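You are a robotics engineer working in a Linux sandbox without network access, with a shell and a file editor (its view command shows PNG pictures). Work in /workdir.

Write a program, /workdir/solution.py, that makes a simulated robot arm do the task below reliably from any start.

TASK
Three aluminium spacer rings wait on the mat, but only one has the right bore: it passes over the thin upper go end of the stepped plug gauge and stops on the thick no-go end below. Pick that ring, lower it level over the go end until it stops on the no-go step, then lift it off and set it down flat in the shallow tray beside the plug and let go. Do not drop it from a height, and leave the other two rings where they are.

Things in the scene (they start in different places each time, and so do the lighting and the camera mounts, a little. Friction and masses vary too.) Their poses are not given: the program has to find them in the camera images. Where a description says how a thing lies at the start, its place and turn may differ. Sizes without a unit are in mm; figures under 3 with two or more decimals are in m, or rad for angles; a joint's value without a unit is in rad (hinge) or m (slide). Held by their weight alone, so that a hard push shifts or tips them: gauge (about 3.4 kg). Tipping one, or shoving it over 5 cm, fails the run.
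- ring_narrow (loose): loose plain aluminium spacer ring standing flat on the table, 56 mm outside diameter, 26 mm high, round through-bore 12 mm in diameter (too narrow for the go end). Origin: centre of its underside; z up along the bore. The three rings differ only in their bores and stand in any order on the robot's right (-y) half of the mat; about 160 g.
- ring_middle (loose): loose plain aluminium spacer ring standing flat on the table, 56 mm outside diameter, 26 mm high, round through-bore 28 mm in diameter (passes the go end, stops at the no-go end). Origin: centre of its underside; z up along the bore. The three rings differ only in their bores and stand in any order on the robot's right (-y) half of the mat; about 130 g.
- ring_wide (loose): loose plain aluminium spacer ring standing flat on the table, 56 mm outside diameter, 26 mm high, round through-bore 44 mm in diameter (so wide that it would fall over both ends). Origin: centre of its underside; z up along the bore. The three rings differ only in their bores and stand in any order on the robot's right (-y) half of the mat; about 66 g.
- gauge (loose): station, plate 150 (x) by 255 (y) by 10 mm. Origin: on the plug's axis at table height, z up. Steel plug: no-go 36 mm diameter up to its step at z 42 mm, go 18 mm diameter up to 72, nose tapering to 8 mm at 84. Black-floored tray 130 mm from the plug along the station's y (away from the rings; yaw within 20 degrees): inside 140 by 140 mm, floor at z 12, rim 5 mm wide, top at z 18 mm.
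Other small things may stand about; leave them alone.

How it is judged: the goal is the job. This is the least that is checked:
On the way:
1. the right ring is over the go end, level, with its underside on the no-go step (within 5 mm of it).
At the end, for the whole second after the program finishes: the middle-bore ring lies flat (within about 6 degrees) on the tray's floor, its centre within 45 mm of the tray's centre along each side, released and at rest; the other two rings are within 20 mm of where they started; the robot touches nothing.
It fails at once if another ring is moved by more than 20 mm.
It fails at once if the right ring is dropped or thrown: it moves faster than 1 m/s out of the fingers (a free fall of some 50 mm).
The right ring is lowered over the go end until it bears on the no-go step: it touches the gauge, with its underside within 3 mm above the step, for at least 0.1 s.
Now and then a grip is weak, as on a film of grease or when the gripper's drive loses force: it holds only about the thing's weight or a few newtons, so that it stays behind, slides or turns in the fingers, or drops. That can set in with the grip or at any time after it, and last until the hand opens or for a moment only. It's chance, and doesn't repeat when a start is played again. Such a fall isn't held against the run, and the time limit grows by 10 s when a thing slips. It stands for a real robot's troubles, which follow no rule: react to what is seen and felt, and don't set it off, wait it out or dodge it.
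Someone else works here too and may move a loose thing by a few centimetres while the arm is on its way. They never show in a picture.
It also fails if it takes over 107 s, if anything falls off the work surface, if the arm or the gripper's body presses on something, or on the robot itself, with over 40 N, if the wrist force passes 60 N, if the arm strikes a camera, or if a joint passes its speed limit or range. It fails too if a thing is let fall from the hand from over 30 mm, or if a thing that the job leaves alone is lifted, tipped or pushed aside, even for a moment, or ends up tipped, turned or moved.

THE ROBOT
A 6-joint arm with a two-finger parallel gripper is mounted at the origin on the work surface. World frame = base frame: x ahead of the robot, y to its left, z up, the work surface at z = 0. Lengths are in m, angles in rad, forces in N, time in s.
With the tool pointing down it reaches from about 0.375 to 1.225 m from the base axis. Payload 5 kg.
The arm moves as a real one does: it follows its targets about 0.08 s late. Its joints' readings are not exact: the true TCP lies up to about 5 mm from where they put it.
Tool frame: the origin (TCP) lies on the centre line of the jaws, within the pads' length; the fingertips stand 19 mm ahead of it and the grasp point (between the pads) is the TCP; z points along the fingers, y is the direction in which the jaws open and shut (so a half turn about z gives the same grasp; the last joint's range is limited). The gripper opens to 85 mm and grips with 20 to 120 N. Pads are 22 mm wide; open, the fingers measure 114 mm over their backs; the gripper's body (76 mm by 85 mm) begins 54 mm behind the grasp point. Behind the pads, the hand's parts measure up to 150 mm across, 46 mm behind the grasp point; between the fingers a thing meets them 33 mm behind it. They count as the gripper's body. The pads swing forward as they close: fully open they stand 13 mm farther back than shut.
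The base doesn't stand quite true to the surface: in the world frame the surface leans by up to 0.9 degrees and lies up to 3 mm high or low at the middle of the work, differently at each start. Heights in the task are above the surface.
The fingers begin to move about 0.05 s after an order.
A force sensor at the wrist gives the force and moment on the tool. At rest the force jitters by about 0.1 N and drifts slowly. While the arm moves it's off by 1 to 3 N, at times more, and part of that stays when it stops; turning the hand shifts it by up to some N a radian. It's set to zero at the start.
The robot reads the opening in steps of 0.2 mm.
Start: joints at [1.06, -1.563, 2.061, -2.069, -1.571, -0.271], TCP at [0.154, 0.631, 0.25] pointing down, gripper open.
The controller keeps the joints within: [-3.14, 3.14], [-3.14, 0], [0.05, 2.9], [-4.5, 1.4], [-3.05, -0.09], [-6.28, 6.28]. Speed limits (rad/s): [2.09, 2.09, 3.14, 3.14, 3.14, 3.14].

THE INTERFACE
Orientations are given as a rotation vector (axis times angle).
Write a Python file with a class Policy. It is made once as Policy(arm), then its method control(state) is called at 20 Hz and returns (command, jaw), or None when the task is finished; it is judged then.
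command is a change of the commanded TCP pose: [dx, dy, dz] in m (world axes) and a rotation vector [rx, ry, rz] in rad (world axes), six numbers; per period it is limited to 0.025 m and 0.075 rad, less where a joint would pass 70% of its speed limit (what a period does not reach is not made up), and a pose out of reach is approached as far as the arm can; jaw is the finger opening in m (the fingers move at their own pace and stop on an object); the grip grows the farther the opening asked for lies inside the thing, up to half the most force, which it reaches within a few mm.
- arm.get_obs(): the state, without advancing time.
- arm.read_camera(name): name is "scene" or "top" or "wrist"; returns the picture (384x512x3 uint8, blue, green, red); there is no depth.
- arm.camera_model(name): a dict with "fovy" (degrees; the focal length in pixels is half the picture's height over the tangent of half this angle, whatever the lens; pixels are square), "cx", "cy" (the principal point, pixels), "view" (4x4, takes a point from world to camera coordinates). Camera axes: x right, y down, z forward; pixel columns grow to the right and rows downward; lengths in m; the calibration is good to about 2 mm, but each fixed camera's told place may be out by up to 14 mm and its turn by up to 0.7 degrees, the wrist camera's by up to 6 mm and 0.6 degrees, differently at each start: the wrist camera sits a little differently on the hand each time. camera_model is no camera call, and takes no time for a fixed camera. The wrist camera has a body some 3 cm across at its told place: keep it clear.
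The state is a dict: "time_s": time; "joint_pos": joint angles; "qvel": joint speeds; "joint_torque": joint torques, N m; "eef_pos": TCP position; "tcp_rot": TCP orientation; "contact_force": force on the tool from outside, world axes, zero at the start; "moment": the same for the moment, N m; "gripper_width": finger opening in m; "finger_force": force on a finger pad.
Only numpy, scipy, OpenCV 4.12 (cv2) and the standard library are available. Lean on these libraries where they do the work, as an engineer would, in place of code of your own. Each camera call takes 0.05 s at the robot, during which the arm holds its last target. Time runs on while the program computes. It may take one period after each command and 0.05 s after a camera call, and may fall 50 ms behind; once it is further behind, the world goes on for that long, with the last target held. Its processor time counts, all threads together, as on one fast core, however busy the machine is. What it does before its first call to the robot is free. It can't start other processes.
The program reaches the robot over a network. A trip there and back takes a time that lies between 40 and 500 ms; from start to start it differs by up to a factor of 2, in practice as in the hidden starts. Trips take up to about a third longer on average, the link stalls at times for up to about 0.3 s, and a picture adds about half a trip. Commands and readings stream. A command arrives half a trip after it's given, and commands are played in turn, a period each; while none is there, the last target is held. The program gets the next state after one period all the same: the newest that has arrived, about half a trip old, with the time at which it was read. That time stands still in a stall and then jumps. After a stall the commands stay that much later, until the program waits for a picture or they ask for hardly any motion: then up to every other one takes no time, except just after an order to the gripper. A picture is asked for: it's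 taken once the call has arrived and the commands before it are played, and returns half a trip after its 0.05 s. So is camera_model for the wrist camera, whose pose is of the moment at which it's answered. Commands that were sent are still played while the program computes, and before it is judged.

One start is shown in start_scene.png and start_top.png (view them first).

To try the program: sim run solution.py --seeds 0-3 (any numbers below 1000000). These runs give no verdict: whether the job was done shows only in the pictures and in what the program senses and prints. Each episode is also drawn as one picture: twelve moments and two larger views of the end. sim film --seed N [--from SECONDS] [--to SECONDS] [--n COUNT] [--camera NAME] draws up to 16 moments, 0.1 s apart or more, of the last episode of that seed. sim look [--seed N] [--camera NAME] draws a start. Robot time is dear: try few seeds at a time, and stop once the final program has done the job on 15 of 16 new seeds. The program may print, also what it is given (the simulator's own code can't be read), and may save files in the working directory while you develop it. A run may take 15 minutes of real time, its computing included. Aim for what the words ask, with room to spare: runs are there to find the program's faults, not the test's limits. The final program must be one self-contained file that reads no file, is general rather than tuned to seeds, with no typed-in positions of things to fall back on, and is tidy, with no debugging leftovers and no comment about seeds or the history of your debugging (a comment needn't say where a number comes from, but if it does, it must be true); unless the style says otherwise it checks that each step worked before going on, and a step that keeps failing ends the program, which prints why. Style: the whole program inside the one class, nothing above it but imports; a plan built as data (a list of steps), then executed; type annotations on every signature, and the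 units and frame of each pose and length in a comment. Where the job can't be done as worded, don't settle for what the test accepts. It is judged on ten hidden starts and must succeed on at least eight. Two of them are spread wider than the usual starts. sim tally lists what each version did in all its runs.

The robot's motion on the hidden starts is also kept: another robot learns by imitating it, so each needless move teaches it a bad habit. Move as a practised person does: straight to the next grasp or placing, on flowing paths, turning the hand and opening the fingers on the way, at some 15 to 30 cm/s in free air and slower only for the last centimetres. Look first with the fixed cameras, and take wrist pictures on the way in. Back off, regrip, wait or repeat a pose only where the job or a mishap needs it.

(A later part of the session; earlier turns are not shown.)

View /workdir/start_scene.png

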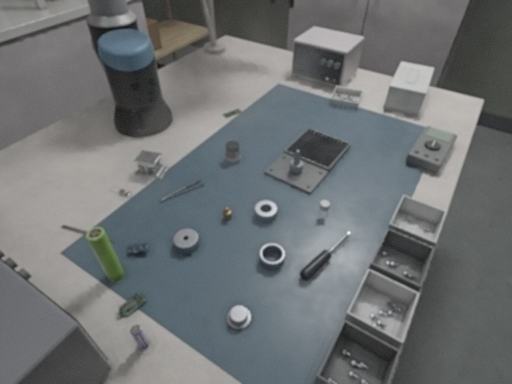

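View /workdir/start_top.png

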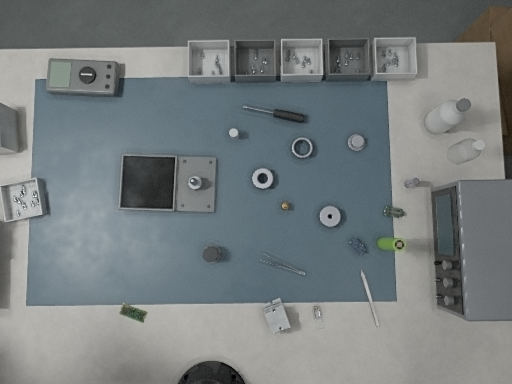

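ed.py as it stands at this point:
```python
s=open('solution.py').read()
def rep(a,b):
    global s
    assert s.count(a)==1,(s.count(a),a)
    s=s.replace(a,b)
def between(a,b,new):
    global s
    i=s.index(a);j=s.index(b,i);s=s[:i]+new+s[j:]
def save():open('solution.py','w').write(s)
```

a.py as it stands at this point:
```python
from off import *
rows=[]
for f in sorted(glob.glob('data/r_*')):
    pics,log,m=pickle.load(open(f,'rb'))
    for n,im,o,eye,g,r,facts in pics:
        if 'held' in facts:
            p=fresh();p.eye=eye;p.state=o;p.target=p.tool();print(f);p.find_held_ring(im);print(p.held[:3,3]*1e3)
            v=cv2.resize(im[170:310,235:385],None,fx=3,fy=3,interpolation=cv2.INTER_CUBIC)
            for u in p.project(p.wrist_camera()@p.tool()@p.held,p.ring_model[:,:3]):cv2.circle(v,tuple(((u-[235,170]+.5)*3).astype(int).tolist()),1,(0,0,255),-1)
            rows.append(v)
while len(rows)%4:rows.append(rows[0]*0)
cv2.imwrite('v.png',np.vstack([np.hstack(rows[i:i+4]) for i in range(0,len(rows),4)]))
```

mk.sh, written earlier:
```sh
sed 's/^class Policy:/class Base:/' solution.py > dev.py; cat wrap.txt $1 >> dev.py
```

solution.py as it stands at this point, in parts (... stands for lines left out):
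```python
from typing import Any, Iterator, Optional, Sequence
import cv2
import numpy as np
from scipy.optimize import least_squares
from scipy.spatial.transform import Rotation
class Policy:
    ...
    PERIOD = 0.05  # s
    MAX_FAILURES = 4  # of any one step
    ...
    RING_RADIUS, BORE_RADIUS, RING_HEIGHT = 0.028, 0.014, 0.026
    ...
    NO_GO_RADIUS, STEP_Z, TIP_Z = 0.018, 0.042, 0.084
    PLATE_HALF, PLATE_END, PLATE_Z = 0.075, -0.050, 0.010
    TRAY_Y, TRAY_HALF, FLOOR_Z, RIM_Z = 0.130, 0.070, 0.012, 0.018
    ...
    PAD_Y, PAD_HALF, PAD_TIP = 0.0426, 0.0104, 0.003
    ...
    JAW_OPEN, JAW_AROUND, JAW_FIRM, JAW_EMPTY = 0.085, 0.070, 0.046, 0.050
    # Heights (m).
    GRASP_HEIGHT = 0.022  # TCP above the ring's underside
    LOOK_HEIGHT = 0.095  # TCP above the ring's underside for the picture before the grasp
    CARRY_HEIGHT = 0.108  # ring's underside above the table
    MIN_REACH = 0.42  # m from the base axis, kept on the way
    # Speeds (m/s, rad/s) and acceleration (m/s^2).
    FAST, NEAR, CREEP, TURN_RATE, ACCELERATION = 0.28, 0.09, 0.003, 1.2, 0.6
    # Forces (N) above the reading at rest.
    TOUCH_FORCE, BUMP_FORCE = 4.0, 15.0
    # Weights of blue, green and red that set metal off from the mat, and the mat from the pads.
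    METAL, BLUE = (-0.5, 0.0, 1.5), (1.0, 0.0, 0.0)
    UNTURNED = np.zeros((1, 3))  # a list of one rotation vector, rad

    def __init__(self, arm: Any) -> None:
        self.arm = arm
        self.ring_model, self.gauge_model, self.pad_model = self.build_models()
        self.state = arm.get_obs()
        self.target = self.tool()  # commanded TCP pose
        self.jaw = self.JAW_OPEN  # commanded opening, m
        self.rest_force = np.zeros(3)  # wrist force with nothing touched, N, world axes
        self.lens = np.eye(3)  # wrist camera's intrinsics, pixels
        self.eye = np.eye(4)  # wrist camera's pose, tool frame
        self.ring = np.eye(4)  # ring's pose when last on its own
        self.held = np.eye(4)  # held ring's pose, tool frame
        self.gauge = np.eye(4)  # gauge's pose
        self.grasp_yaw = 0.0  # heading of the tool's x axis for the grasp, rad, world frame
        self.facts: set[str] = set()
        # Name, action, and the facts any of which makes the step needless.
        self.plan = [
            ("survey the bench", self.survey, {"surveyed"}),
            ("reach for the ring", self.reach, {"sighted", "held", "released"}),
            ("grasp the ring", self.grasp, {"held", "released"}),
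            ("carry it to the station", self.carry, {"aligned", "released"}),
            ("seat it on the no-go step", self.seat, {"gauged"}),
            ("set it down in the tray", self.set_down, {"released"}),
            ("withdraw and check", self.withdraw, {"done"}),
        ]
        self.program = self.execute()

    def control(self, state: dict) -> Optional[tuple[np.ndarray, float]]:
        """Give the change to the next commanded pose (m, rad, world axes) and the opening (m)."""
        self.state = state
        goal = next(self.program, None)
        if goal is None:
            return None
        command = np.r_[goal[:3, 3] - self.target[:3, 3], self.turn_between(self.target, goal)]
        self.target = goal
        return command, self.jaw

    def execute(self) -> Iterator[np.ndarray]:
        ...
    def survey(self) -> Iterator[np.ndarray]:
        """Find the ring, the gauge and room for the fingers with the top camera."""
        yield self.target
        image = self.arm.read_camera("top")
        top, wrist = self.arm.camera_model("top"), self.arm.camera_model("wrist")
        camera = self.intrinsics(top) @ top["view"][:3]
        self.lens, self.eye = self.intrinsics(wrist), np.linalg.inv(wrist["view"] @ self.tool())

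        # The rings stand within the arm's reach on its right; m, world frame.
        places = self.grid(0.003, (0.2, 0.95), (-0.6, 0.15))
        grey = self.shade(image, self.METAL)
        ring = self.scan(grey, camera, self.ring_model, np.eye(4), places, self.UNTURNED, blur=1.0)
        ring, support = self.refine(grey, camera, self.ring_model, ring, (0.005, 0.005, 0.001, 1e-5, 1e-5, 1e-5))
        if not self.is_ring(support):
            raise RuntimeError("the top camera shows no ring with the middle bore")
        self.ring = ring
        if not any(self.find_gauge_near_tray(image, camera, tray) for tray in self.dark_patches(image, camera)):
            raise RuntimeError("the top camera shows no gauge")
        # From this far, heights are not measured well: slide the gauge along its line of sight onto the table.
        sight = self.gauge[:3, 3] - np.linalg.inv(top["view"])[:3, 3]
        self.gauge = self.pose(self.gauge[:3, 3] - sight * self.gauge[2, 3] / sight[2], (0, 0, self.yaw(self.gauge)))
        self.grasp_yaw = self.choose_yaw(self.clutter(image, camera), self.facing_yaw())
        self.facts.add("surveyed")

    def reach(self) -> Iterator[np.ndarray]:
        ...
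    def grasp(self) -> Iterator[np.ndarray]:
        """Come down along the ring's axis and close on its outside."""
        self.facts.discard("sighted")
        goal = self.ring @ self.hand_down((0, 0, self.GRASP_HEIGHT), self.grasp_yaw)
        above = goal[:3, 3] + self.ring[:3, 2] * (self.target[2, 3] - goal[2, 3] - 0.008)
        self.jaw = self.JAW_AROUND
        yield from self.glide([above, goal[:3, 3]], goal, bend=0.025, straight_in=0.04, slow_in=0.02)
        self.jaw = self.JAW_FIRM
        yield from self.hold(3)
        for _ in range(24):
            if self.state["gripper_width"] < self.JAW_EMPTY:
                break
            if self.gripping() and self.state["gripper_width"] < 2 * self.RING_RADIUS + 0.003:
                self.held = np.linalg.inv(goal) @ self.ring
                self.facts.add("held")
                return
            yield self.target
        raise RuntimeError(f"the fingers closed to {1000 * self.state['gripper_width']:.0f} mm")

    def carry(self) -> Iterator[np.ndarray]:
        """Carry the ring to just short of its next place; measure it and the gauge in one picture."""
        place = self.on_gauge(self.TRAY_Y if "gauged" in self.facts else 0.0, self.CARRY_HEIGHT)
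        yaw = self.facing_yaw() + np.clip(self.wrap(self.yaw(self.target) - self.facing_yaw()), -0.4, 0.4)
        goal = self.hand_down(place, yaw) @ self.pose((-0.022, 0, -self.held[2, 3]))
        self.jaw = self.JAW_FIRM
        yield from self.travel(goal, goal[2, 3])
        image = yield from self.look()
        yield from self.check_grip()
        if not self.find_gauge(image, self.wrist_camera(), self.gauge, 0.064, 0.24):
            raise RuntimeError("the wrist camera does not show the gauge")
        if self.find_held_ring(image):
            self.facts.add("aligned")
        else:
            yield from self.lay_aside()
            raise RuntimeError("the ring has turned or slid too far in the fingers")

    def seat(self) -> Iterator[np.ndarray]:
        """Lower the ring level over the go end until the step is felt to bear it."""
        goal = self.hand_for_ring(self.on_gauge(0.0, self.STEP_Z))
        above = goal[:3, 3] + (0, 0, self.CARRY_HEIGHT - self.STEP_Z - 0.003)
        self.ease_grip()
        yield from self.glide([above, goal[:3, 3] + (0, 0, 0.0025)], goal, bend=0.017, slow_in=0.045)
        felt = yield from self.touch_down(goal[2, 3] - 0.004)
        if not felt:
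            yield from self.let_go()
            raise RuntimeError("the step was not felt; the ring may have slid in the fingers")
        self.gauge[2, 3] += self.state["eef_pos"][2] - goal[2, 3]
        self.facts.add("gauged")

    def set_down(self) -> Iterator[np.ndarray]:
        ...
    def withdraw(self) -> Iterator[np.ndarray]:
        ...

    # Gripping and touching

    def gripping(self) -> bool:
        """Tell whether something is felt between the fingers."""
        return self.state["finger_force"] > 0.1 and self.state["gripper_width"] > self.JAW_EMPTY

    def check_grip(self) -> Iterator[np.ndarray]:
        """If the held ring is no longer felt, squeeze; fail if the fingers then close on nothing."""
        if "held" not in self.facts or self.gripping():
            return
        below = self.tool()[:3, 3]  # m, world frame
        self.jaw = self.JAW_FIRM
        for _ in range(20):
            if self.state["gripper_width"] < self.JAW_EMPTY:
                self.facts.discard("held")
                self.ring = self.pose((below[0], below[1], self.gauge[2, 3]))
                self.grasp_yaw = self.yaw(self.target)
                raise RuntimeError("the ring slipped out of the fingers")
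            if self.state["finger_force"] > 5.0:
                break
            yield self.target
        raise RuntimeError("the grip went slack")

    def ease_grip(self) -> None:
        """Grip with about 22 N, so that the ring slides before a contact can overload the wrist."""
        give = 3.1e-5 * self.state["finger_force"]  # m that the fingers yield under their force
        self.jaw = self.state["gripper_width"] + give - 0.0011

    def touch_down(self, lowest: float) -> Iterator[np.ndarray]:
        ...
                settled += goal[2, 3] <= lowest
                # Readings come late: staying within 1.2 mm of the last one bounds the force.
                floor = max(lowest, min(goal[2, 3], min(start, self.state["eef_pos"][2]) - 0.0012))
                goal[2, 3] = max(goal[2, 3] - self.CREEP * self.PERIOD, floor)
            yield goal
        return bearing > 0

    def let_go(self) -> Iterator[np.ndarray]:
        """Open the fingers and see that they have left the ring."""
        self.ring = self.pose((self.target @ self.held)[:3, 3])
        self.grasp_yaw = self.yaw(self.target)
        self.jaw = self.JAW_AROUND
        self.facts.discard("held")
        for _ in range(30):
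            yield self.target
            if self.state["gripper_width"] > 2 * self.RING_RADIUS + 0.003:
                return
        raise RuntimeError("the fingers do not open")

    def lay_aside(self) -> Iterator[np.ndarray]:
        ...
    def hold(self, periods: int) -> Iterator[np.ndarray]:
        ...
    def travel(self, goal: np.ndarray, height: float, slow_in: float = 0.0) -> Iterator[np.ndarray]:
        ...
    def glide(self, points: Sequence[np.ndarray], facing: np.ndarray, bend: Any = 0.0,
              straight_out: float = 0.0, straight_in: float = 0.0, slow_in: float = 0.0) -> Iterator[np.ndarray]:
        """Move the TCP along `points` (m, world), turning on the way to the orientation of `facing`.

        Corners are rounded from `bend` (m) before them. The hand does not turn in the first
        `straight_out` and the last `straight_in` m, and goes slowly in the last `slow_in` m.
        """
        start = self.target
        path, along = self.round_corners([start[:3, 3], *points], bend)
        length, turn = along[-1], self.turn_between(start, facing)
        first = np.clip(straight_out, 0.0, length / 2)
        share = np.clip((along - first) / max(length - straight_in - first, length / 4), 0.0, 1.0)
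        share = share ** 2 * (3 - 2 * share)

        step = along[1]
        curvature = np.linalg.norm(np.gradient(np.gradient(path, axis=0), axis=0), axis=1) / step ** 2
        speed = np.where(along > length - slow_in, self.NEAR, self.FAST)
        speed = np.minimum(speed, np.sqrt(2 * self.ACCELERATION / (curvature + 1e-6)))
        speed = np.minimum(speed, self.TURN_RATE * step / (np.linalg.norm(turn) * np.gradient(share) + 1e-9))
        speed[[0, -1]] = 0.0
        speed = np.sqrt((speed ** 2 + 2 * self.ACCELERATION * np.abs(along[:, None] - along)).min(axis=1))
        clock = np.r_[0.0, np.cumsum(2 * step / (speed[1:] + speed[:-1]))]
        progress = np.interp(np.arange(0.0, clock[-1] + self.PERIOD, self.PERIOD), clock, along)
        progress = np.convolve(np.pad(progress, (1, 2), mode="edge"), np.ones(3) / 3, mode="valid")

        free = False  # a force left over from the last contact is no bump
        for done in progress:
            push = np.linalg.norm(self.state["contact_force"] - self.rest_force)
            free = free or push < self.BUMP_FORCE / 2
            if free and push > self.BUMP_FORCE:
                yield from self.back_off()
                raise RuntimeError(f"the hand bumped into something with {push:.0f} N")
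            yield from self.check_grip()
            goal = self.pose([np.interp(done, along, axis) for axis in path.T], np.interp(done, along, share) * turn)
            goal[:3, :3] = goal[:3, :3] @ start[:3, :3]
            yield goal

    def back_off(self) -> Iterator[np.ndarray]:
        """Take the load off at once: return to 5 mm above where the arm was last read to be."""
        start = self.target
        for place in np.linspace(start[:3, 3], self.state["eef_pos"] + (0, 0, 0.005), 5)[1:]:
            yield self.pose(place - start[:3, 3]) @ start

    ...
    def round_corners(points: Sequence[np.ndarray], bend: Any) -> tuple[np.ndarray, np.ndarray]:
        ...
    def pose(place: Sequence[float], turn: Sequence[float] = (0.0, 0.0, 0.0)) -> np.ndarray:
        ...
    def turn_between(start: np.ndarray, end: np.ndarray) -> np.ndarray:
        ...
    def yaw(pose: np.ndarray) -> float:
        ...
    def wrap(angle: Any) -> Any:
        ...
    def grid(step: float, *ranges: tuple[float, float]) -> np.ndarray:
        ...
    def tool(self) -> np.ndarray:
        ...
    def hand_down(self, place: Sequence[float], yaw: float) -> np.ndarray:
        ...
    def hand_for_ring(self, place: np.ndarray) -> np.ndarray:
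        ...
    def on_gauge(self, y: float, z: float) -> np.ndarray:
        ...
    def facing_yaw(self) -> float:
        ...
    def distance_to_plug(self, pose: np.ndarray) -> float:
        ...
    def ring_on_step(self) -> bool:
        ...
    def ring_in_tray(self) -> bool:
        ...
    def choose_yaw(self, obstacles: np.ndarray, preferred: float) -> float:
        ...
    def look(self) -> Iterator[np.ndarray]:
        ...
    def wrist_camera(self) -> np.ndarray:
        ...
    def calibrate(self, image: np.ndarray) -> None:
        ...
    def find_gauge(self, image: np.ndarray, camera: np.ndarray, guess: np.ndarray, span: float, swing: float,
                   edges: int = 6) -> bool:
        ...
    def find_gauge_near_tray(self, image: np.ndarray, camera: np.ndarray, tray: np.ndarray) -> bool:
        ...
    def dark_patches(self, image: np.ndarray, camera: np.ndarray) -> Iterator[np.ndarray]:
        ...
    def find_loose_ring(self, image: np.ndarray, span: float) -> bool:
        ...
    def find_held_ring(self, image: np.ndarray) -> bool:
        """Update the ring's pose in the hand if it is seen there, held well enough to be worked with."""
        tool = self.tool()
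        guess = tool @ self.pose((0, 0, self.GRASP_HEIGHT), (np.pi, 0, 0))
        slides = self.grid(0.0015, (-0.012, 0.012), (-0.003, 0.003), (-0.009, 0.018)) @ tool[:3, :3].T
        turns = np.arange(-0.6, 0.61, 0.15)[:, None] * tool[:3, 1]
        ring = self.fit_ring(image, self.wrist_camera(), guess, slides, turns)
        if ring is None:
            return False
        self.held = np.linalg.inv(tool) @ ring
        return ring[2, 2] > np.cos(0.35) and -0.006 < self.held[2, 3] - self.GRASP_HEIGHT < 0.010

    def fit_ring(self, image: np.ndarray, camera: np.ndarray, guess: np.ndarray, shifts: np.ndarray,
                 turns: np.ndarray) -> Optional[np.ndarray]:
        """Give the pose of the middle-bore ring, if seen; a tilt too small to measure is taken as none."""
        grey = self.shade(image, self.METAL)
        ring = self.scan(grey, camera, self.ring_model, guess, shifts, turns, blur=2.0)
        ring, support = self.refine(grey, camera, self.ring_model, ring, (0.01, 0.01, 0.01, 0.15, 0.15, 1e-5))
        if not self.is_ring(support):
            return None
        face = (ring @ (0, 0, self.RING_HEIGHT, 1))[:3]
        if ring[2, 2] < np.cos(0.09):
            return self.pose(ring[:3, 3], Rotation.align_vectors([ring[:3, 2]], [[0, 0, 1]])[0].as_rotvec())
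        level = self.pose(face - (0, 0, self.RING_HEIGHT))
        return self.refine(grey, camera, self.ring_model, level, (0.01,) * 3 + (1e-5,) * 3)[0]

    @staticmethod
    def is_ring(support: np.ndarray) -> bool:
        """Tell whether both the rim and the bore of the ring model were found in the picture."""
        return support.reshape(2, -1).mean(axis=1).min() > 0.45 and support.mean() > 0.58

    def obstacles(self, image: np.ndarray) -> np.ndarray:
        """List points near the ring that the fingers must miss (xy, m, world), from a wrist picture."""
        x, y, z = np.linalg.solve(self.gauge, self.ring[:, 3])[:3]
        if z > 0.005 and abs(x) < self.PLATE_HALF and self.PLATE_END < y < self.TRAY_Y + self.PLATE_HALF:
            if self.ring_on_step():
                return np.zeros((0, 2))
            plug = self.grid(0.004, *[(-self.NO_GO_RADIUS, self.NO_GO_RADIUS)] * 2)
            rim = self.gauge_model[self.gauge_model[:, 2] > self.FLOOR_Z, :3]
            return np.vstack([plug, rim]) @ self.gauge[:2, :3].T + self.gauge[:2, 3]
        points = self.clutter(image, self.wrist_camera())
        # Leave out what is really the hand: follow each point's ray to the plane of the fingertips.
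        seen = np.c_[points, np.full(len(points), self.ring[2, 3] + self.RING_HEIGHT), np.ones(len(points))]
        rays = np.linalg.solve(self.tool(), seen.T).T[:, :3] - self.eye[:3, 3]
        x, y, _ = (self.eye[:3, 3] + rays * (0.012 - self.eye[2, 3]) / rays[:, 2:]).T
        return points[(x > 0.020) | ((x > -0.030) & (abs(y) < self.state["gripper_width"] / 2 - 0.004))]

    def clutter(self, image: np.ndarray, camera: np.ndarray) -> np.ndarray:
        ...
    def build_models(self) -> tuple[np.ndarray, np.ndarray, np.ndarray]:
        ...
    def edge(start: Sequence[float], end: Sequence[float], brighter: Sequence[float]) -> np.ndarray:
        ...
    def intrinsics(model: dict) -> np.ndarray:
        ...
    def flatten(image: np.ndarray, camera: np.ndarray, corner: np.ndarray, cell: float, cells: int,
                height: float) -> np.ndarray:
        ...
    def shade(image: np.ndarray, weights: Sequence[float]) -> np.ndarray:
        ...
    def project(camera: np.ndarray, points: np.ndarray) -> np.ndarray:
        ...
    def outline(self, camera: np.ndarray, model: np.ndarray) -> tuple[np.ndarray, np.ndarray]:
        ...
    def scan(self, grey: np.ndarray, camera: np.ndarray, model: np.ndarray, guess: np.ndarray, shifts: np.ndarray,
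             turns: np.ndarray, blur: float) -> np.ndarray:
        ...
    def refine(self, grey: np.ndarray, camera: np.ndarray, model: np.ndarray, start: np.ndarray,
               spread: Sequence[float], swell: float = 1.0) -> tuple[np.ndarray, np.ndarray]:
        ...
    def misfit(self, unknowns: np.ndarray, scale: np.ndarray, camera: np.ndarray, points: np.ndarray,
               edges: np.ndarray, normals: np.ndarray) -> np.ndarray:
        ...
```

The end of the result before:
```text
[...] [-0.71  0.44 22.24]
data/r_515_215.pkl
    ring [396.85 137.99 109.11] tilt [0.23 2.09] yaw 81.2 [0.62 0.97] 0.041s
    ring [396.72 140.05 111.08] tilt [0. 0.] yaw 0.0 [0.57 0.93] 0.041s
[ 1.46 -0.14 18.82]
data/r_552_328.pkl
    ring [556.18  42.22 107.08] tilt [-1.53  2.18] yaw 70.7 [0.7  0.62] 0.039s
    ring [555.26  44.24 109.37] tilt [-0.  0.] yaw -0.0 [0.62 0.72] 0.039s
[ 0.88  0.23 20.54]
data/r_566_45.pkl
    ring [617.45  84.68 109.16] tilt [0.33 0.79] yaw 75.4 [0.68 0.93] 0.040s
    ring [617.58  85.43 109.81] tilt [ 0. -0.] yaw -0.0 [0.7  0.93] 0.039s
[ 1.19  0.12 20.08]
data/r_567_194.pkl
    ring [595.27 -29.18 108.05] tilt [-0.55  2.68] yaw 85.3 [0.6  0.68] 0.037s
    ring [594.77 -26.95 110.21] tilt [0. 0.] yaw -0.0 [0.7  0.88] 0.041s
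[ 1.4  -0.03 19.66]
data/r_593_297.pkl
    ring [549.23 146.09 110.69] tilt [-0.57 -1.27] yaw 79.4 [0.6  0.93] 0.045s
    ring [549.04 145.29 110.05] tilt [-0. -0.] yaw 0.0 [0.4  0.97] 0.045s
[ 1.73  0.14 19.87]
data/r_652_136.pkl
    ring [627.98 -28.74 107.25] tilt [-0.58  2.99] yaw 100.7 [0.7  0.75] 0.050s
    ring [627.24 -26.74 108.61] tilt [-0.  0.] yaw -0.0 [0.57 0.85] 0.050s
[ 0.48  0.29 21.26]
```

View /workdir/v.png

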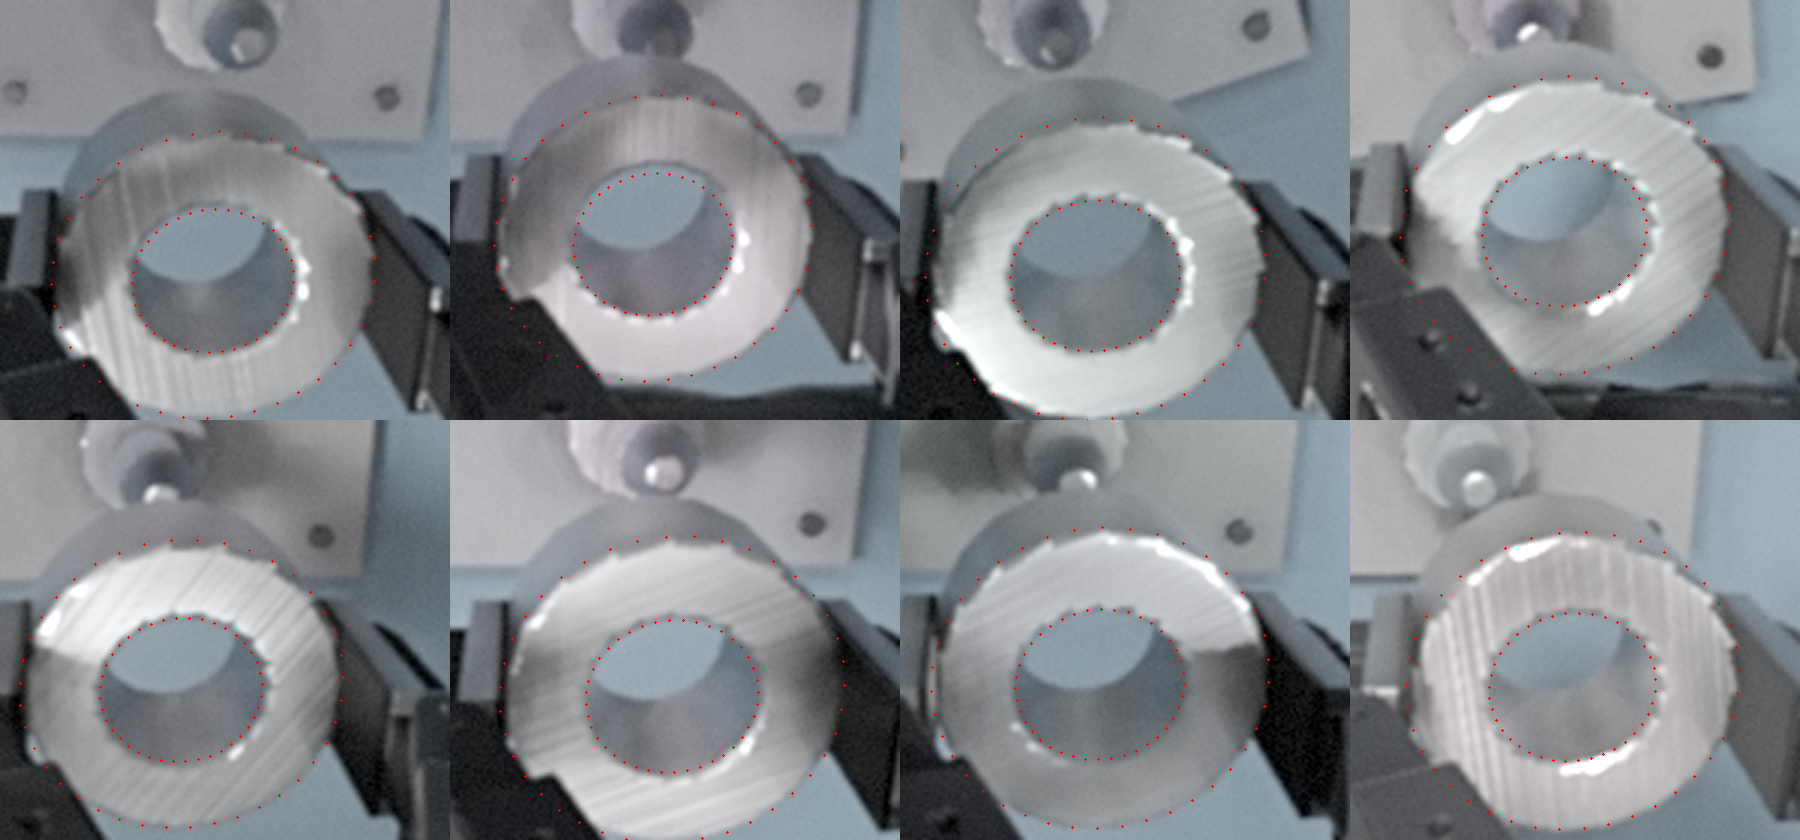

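```bash
cd /workdir; python3 - <<'E'
from ed import *
rep("        self.ease_grip()\n","")
between("    def ease_grip","    def let_go",
'''    def grip_changed(self) -> bool:
        """Tell whether the ring is gone, or its grip has changed so that it may have moved since it was measured."""
        if "held" not in self.facts:
            return False
        return not self.gripping() or ("aligned" in self.facts and abs(self.state["finger_force"] - self.grip) > 8.0)

    def touch_down(self, lowest: float) -> Iterator[np.ndarray]:
        """Creep down to a TCP height of `lowest` (m, world) at most; return whether the ring bears."""
        # Readings come late, so the force is bounded by keeping the target close to the last one read.
        stiffness = self.JOINT_STIFFNESS / (self.target[:2, 3] ** 2).sum()  # N/m
        lead, start, bearing, waited = self.PRESS_FORCE / stiffness, self.target[2, 3], 0, 0  # m, m, counts
        while bearing < 3 and waited < 16:
            yield from self.check_grip()
            goal = self.target.copy()
            if self.state["contact_force"][2] - self.rest_force[2] > self.TOUCH_FORCE:
                bearing += 1
            else:
                floor = max(lowest, min(start, self.state["eef_pos"][2]) - lead)
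                goal[2, 3] -= np.clip(goal[2, 3] - floor, 0.0, lead / 7)
                bearing, waited = 0, waited + 1 if self.target[2, 3] - goal[2, 3] < 1e-5 else 0
            yield goal
        return bearing > 0

''')
rep("""    FAST, NEAR, CREEP, TURN_RATE, ACCELERATION = 0.28, 0.09, 0.003, 1.2, 0.6
    # Forces (N) above the reading at rest.
    TOUCH_FORCE, BUMP_FORCE = 4.0, 15.0
""","""    FAST, NEAR, TURN_RATE, ACCELERATION = 0.28, 0.08, 1.2, 0.6
    # Forces (N) above the reading at rest.
    TOUCH_FORCE, BUMP_FORCE, PRESS_FORCE = 4.0, 15.0, 24.0
    JOINT_STIFFNESS = 8300.0  # N m/rad; over the reach squared, the stiffness of a downward press
""")
rep("""        self.facts: set[str] = set()
""","""        self.grip = 0.0  # finger force when the held ring was last measured, N
        self.facts: set[str] = set()
""")
rep("""        self.jaw = self.JAW_FIRM
        yield from self.hold(3)
        for _ in range(24):""","""        for self.jaw in (0.060, 0.059, 0.058, 0.0565, 0.055, 0.0535, self.JAW_FIRM):  # m; meet the ring softly
            yield self.target
        for _ in range(24):""")
rep("""        self.jaw = self.JAW_FIRM
        yield from self.travel(goal, goal[2, 3])""","""        yield from self.travel(goal, goal[2, 3])""")
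rep("""        if self.find_held_ring(image):
""","""        if self.find_held_ring(image):
            self.grip = self.state["finger_force"]
""")
rep("goal[:3, 3] + (0, 0, 0.0025)]","goal[:3, 3] + (0, 0, 0.0012)]")
between("    def check_grip","    def grip_changed",
'''    def check_grip(self) -> Iterator[np.ndarray]:
        """Fail if the held ring is no longer felt, noting whether the fingers then close on nothing."""
        if "held" not in self.facts or self.gripping():
            return
        for _ in range(20):
            if self.state["gripper_width"] < self.JAW_EMPTY:
                self.facts.discard("held")
                self.ring = self.pose((*self.last_held[:2], self.gauge[2, 3]))
                self.grasp_yaw = self.yaw(self.target)
                raise RuntimeError("the ring slipped out of the fingers")
            if self.gripping():
                break
            yield self.target
        raise RuntimeError("the grip went slack")

''')
rep("""        self.state = state
        goal = next""","""        self.state = state
        if self.gripping():
            self.last_held = state["eef_pos"]
        goal = next""")
rep("""        self.grip = 0.0 ""","""        self.last_held = np.zeros(3)  # TCP position when the ring was last felt, m, world frame
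        self.grip = 0.0 """)
between("        free = False","    def back_off",
'''        def at(distance: float) -> np.ndarray:
            """Give the TCP pose at `distance` (m) along the path."""
            place = [np.interp(distance, along, axis) for axis in path.T]
            return self.pose(place, np.interp(distance, along, share) * turn) @ self.pose(-start[:3, 3]) @ start

        free = False  # a force left over from the last contact is no bump
        for done, ahead in zip(np.r_[0.0, progress], progress):
            push = np.linalg.norm(self.state["contact_force"] - self.rest_force)
            free = free or push < self.BUMP_FORCE / 2
            if free and push > self.BUMP_FORCE:
                yield from self.back_off()
                raise RuntimeError(f"the hand bumped into something with {push:.0f} N")
            if self.grip_changed():
                yield from map(at, done + (ahead - done) * np.cumsum((0.6, 0.3, 0.1)))
                yield from self.check_grip()
                raise RuntimeError("the grip changed, so the ring may have moved in the fingers")
            yield at(ahead)

''')
between("        self.held = np.linalg.inv(tool) @ ring\n","    def fit_ring",
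'''        held = np.linalg.inv(tool) @ ring
        # Its distance is what the picture tells worst. Unless it has clearly moved across the pads,
        # take the point of the line of sight that lies where it was along the tool's x axis.
        sight = (held @ (0, 0, self.RING_HEIGHT, 1))[:3] - self.eye[:3, 3]
        if abs(self.held[0, 3] - held[0, 3]) < 0.003:
            held[:3, 3] += sight * (self.held[0, 3] - held[0, 3]) / sight[0]
        self.held = held
        return ring[2, 2] > np.cos(0.35) and -0.006 < held[2, 3] - self.GRASP_HEIGHT < 0.010

''')
rep("self.wrist_camera(), guess, slides, turns)","self.wrist_camera(), guess, slides, turns, least=0.35)")
rep("""                 turns: np.ndarray) -> Optional""","""                 turns: np.ndarray, least: float = 0.55) -> Optional""")
rep("""        if not self.is_ring(support):
            return None""","""        if self.ring_share(support) < least:
            return None""")
rep("        if not self.is_ring(support):\n","        if self.ring_share(support) < 0.7:\n")
between("    def is_ring","    def obstacles",
'''    def ring_share(support: np.ndarray) -> float:
        """Give the share that was found of the ring model's rim or of its bore, whichever is less."""
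        return float(support.reshape(2, -1).mean(axis=1).min())

''')
save()
E
python3 a.py | grep "^\[" ; python3 - <<'E'
import pickle,numpy as np
for t,tm in(('515_215',4.4),('652_136',4.2)):
    pics,log,m=pickle.load(open(f'/workdir/data/r_{t}.pkl','rb'));r=pics[1][5][:3,3]
    st=min((l[0] for l in log),key=lambda s:abs(s['time_s']-tm));print(st['eef_pos']-r,np.linalg.norm(st['eef_pos']-r))
E
sh mk.sh && sim run dev.py --seeds 8,12,13,14 | grep -v "^seed.*drawn"
```

```text
[ 0.    0.27 22.16]
[ 0.    0.21 20.96]
[ 0.    0.29 21.26]
[ 0.    0.57 22.2 ]
[ 0.    0.43 22.1 ]
[ 0.    0.46 21.98]
[ 0.    0.67 22.84]
[ 0.    0.47 22.09]
[-0.02742454  0.09636438  0.18209125] 0.20783508951728333
[-0.06313468  0.09041829  0.18313097] 0.21377185243531435
seed 8: ran (19.83 s, 0.17 s of it while the program computed)
  peaks (forces smoothed over 0.04 s; joint_speed as a share of its limit): {'wrist_N': 35.4, 'joint_speed': 0.41}; upsets: ['ring_middle was moved 16 mm at 4.4 s']
  printed:
    [0.00] survey the bench tcp [154.4 631.4 250.4] yaw 76 w 85.3 f 0.0
          ring [ 514.6 -214.9   -0.2] tilt [ 0. -0.] yaw 0 [100 100]
          gauge [400.1 160.5  -1. ] tilt [ 0. -0.] yaw 11 [16 16 16 16 16 16 16 16 16 16 16]
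    [0.00] reach for the ring tcp [154.4 631.4 250.4] yaw 76 w 85.3 f 0.0
    TAG 515_215
          pads [-1.9 -2.7  0. ] tilt [-0.  0.] yaw 0 [16 16 16 16 15  0]
          ring [ 524.5 -194.2    1.1] tilt [ 1.  -0.1] yaw 0 [ 90 100]
    [5.62] grasp the ring tcp [ 515.9 -226.8   94.8] yaw 96 w 84.9 f 0.0
    [7.14] carry it to the station tcp [ 524.9 -194.3   22.8] yaw 81 w 58.1 f 0.2
    7.3 s: could not carry it to the station: the grip changed, so the ring may have moved in the fingers
    [7.34] carry it to the station tcp [ 524.9 -194.3   24.2] yaw 81 w 53.8 f 60.9
          gauge [399.4 166.    1.4] tilt [-0.  -0.2] yaw 11 [ 8 16 12 16 12 16 16  5  0  5  0]
          ring [397.1 138.4 109.3] tilt [-0.3  1.5] yaw 81 [57 97]
          held [ 0.  0. 22.] -> [ 0.   0.4 21.3] True
    [10.16] seat it on the no-go step tcp [396.7 138.6 130. ] yaw 81 w 53.6 f 63.1
          touch True -1.2 mm below start, 1.33s F [-9.9 -1.5 18.4] f 65.0
    [12.71] set it down in the tray tcp [398.9 165.9  64.4] yaw 81 w 53.6 f 65.0
          touch True -3.1 mm below start, 2.09s F [-9.6 -5.2 19.9] f 65.2
    [16.98] withdraw and check tcp [373.9 293.6  34.6] yaw 81 w 63.1 f 0.0
          gauge [397.9 166.1   4.5] tilt [-0.2  0.3] yaw 11 [ 0  0 11 14 10 13  4 11 16 15 16]
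          ring [374.2 293.5  14.3] tilt [ 0.7 -0.7] yaw 0 [100 100]
    18.4 s: the ring is gauged and lies in the tray.
seed 12: ran (17.87 s, 0.16 s of it while the program computed)
  peaks (forces smoothed over 0.04 s; joint_speed as a share of its limit): {'wrist_N': 34.03, 'joint_speed': 0.33}
  printed:
    [0.00] survey the bench tcp [154.4 631.4 250.3] yaw 76 w 85.3 f 0.0
          ring [455.1 -61.   -0.4] tilt [0. 0.] yaw 0 [100 100]
          gauge [597.7  44.1  -4.2] tilt [ 0. -0.] yaw -13 [16 16 16 16 16 16 16 16 16 16 16]
    [0.00] reach for the ring tcp [154.4 631.4 250.3] yaw 76 w 85.3 f 0.0
    TAG 455_61
          pads [ 1.  -0.8 -1.8] tilt [-0.  0.] yaw 0 [14 16 16 16  3 16]
          gauge [600.5  35.9  -8. ] tilt [0. 0.] yaw -14 [10  9  0  0  0  0  0  0  0  0  0]
          ring [455.7 -72.2  -0.1] tilt [-0.7  3.1] yaw 0 [ 95 100]
    [5.07] grasp the ring tcp [452.4 -72.7  94.6] yaw 77 w 84.9 f 0.0
    [6.56] carry it to the station tcp [455.3 -70.2  23.8] yaw 77 w 56.6 f 4.3
    6.8 s: could not carry it to the station: the hand bumped into something with 20 N
    [6.85] carry it to the station tcp [455.9 -70.5  29.3] yaw 77 w 54.5 f 59.5
          gauge [596.8  37.7   2.7] tilt [-0.  -0.6] yaw -13 [ 4 16  8 16  8 16 16  8  0  8  0]
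          ring [592.6  20.5 106.3] tilt [-0.7  2.9] yaw 77 [ 80 100]
          held [-0. -0. 22.] -> [-0.   0.6 22.9] True
    [8.95] seat it on the no-go step tcp [591.9  22.1 130. ] yaw 77 w 54.3 f 63.3
          touch True -0.9 mm below start, 0.72s F [-10.7   1.1  20.1] f 65.1
    [10.82] set it down in the tray tcp [596.2  37.4  67.1] yaw 77 w 54.3 f 65.1
          touch True -4.6 mm below start, 1.96s F [-12.4  -1.8  21.9] f 65.4
    [14.95] withdraw and check tcp [625.4 164.4  36.7] yaw 77 w 59.1 f 0.0
          gauge [595.4  37.9   5.8] tilt [0.1 0.3] yaw -13 [ 0  9 14 14 14 11  1 16 16 11 16]
          ring [626.  163.3  14. ] tilt [-0.8  2. ] yaw 0 [100 100]
    16.4 s: the ring is gauged and lies in the tray.
seed 13: ran (18.75 s, 0.17 s of it while the program computed)
  peaks (forces smoothed over 0.04 s; joint_speed as a share of its limit): {'wrist_N': 31.78, 'joint_speed': 0.42}; upsets: ['ring_middle was moved 32 mm at 4.1 s']
  printed:
    [0.00] survey the bench tcp [154.4 631.4 250.3] yaw 76 w 85.3 f 0.0
          ring [ 638.4 -297.5   -0.3] tilt [ 0. -0.] yaw 0 [100 100]
          gauge [671.  238.8   6.2] tilt [ 0.  -0.2] yaw -10 [16 15 16 16 16 16 16 16 16 16 16]
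    [0.00] reach for the ring tcp [154.4 631.4 250.3] yaw 76 w 85.3 f 0.0
    TAG 638_298
          pads [-1.   2.6 -1.1] tilt [-0.  0.] yaw 0 [15 16 16 16 13 16]
          ring [ 610.5 -332.3    0.1] tilt [0.6 1.3] yaw 0 [90 97]
    [5.56] grasp the ring tcp [ 640.5 -309.3   94.7] yaw 100 w 84.9 f 0.0
    [7.27] carry it to the station tcp [ 610.6 -331.3   23. ] yaw 125 w 56.6 f 1.3
          gauge [659.5 231.6   4. ] tilt [-0.2 -0.7] yaw -10 [12 16  7 16  6 16 10 14  0 13  0]
          ring [676.  220.8 110.2] tilt [ 2.1 -0.9] yaw 103 [72 72]
          held [-0.  0. 22.] -> [-0.   0.4 21.7] True
    [10.68] seat it on the no-go step tcp [677.3 219.2 130. ] yaw 103 w 54.3 f 63.3
          touch True -1.6 mm below start, 0.75s F [-12.5  -1.9  21.3] f 65.4
    [12.67] set it down in the tray tcp [658.9 231.   66.5] yaw 103 w 54.3 f 65.4
          touch True -3.9 mm below start, 1.28s F [-14.3  -5.4  23.9] f 65.7
    [16.02] withdraw and check tcp [680.9 359.5  36.9] yaw 103 w 61.4 f 0.0
          gauge [658.7 231.7   5.5] tilt [-0.1 -0.4] yaw -10 [ 4  2 16 14 16 12  5 16 16 16 16]
          ring [682.  360.1  16.4] tilt [-0.8 -0.4] yaw 0 [ 97 100]
    17.3 s: the ring is gauged and lies in the tray.
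seed 14: ran (19.62 s, 0.16 s of it while the program computed)
  peaks (forces smoothed over 0.04 s; joint_speed as a share of its limit): {'wrist_N': 31.88, 'joint_speed': 0.46}
  printed:
    [0.00] survey the bench tcp [154.4 631.4 250.4] yaw 76 w 85.3 f 0.0
          ring [552.6 -35.2  -0.3] tilt [0. 0.] yaw 0 [100 100]
          gauge [566.6 229.6  -8.4] tilt [-0.1  0.1] yaw 15 [16 16 16 16 16 16 16 16 16 16 16]
    [0.00] reach for the ring tcp [154.4 631.4 250.4] yaw 76 w 85.3 f 0.0
    TAG 553_35
          pads [-3.5  0.8  0.7] tilt [-0.  0.] yaw 0 [ 1 15 16 16  0 16]
          ring [558.5 -47.6   0.4] tilt [-2.4  0.5] yaw 0 [ 97 100]
    [5.14] grasp the ring tcp [555.7 -46.8  94.7] yaw 105 w 84.9 f 0.0
    [7.33] carry it to the station tcp [557.3 -47.   23.6] yaw 165 w 57.6 f 0.3
    7.6 s: could not carry it to the station: the hand bumped into something with 20 N
    [7.58] carry it to the station tcp [557.5 -47.1  28.7] yaw 165 w 54.9 f 60.2
          gauge [571.  217.2   1.4] tilt [0.1 0. ] yaw 14 [11 16  8 16  8 16 10 15  0 15  0]
          ring [580.1 209.  106.6] tilt [-0.9  3. ] yaw 128 [70 90]
          held [ 0. -0. 22.] -> [ 0.   0.8 22.8] True
    [10.09] seat it on the no-go step tcp [578.9 209.9 130. ] yaw 128 w 54.7 f 63.4
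          touch True -2.1 mm below start, 1.30s F [-8.  -1.5 15.4] f 64.8
    [12.52] set it down in the tray tcp [570.5 216.8  64.5] yaw 128 w 54.7 f 64.8
          touch True -3.5 mm below start, 1.82s F [-8.7 -3.8 17. ] f 64.9
    [16.60] withdraw and check tcp [538.1 342.7  33.8] yaw 128 w 62.9 f 0.0
          gauge [570.3 216.9   2.8] tilt [-0.1  0.1] yaw 14 [ 4  6 16 13 16 13  3 16 16 16 16]
          ring [537.9 342.2  11.3] tilt [-0.   1.6] yaw 0 [100 100]
    18.1 s: the ring is gauged and lies in the tray.
4 run
```

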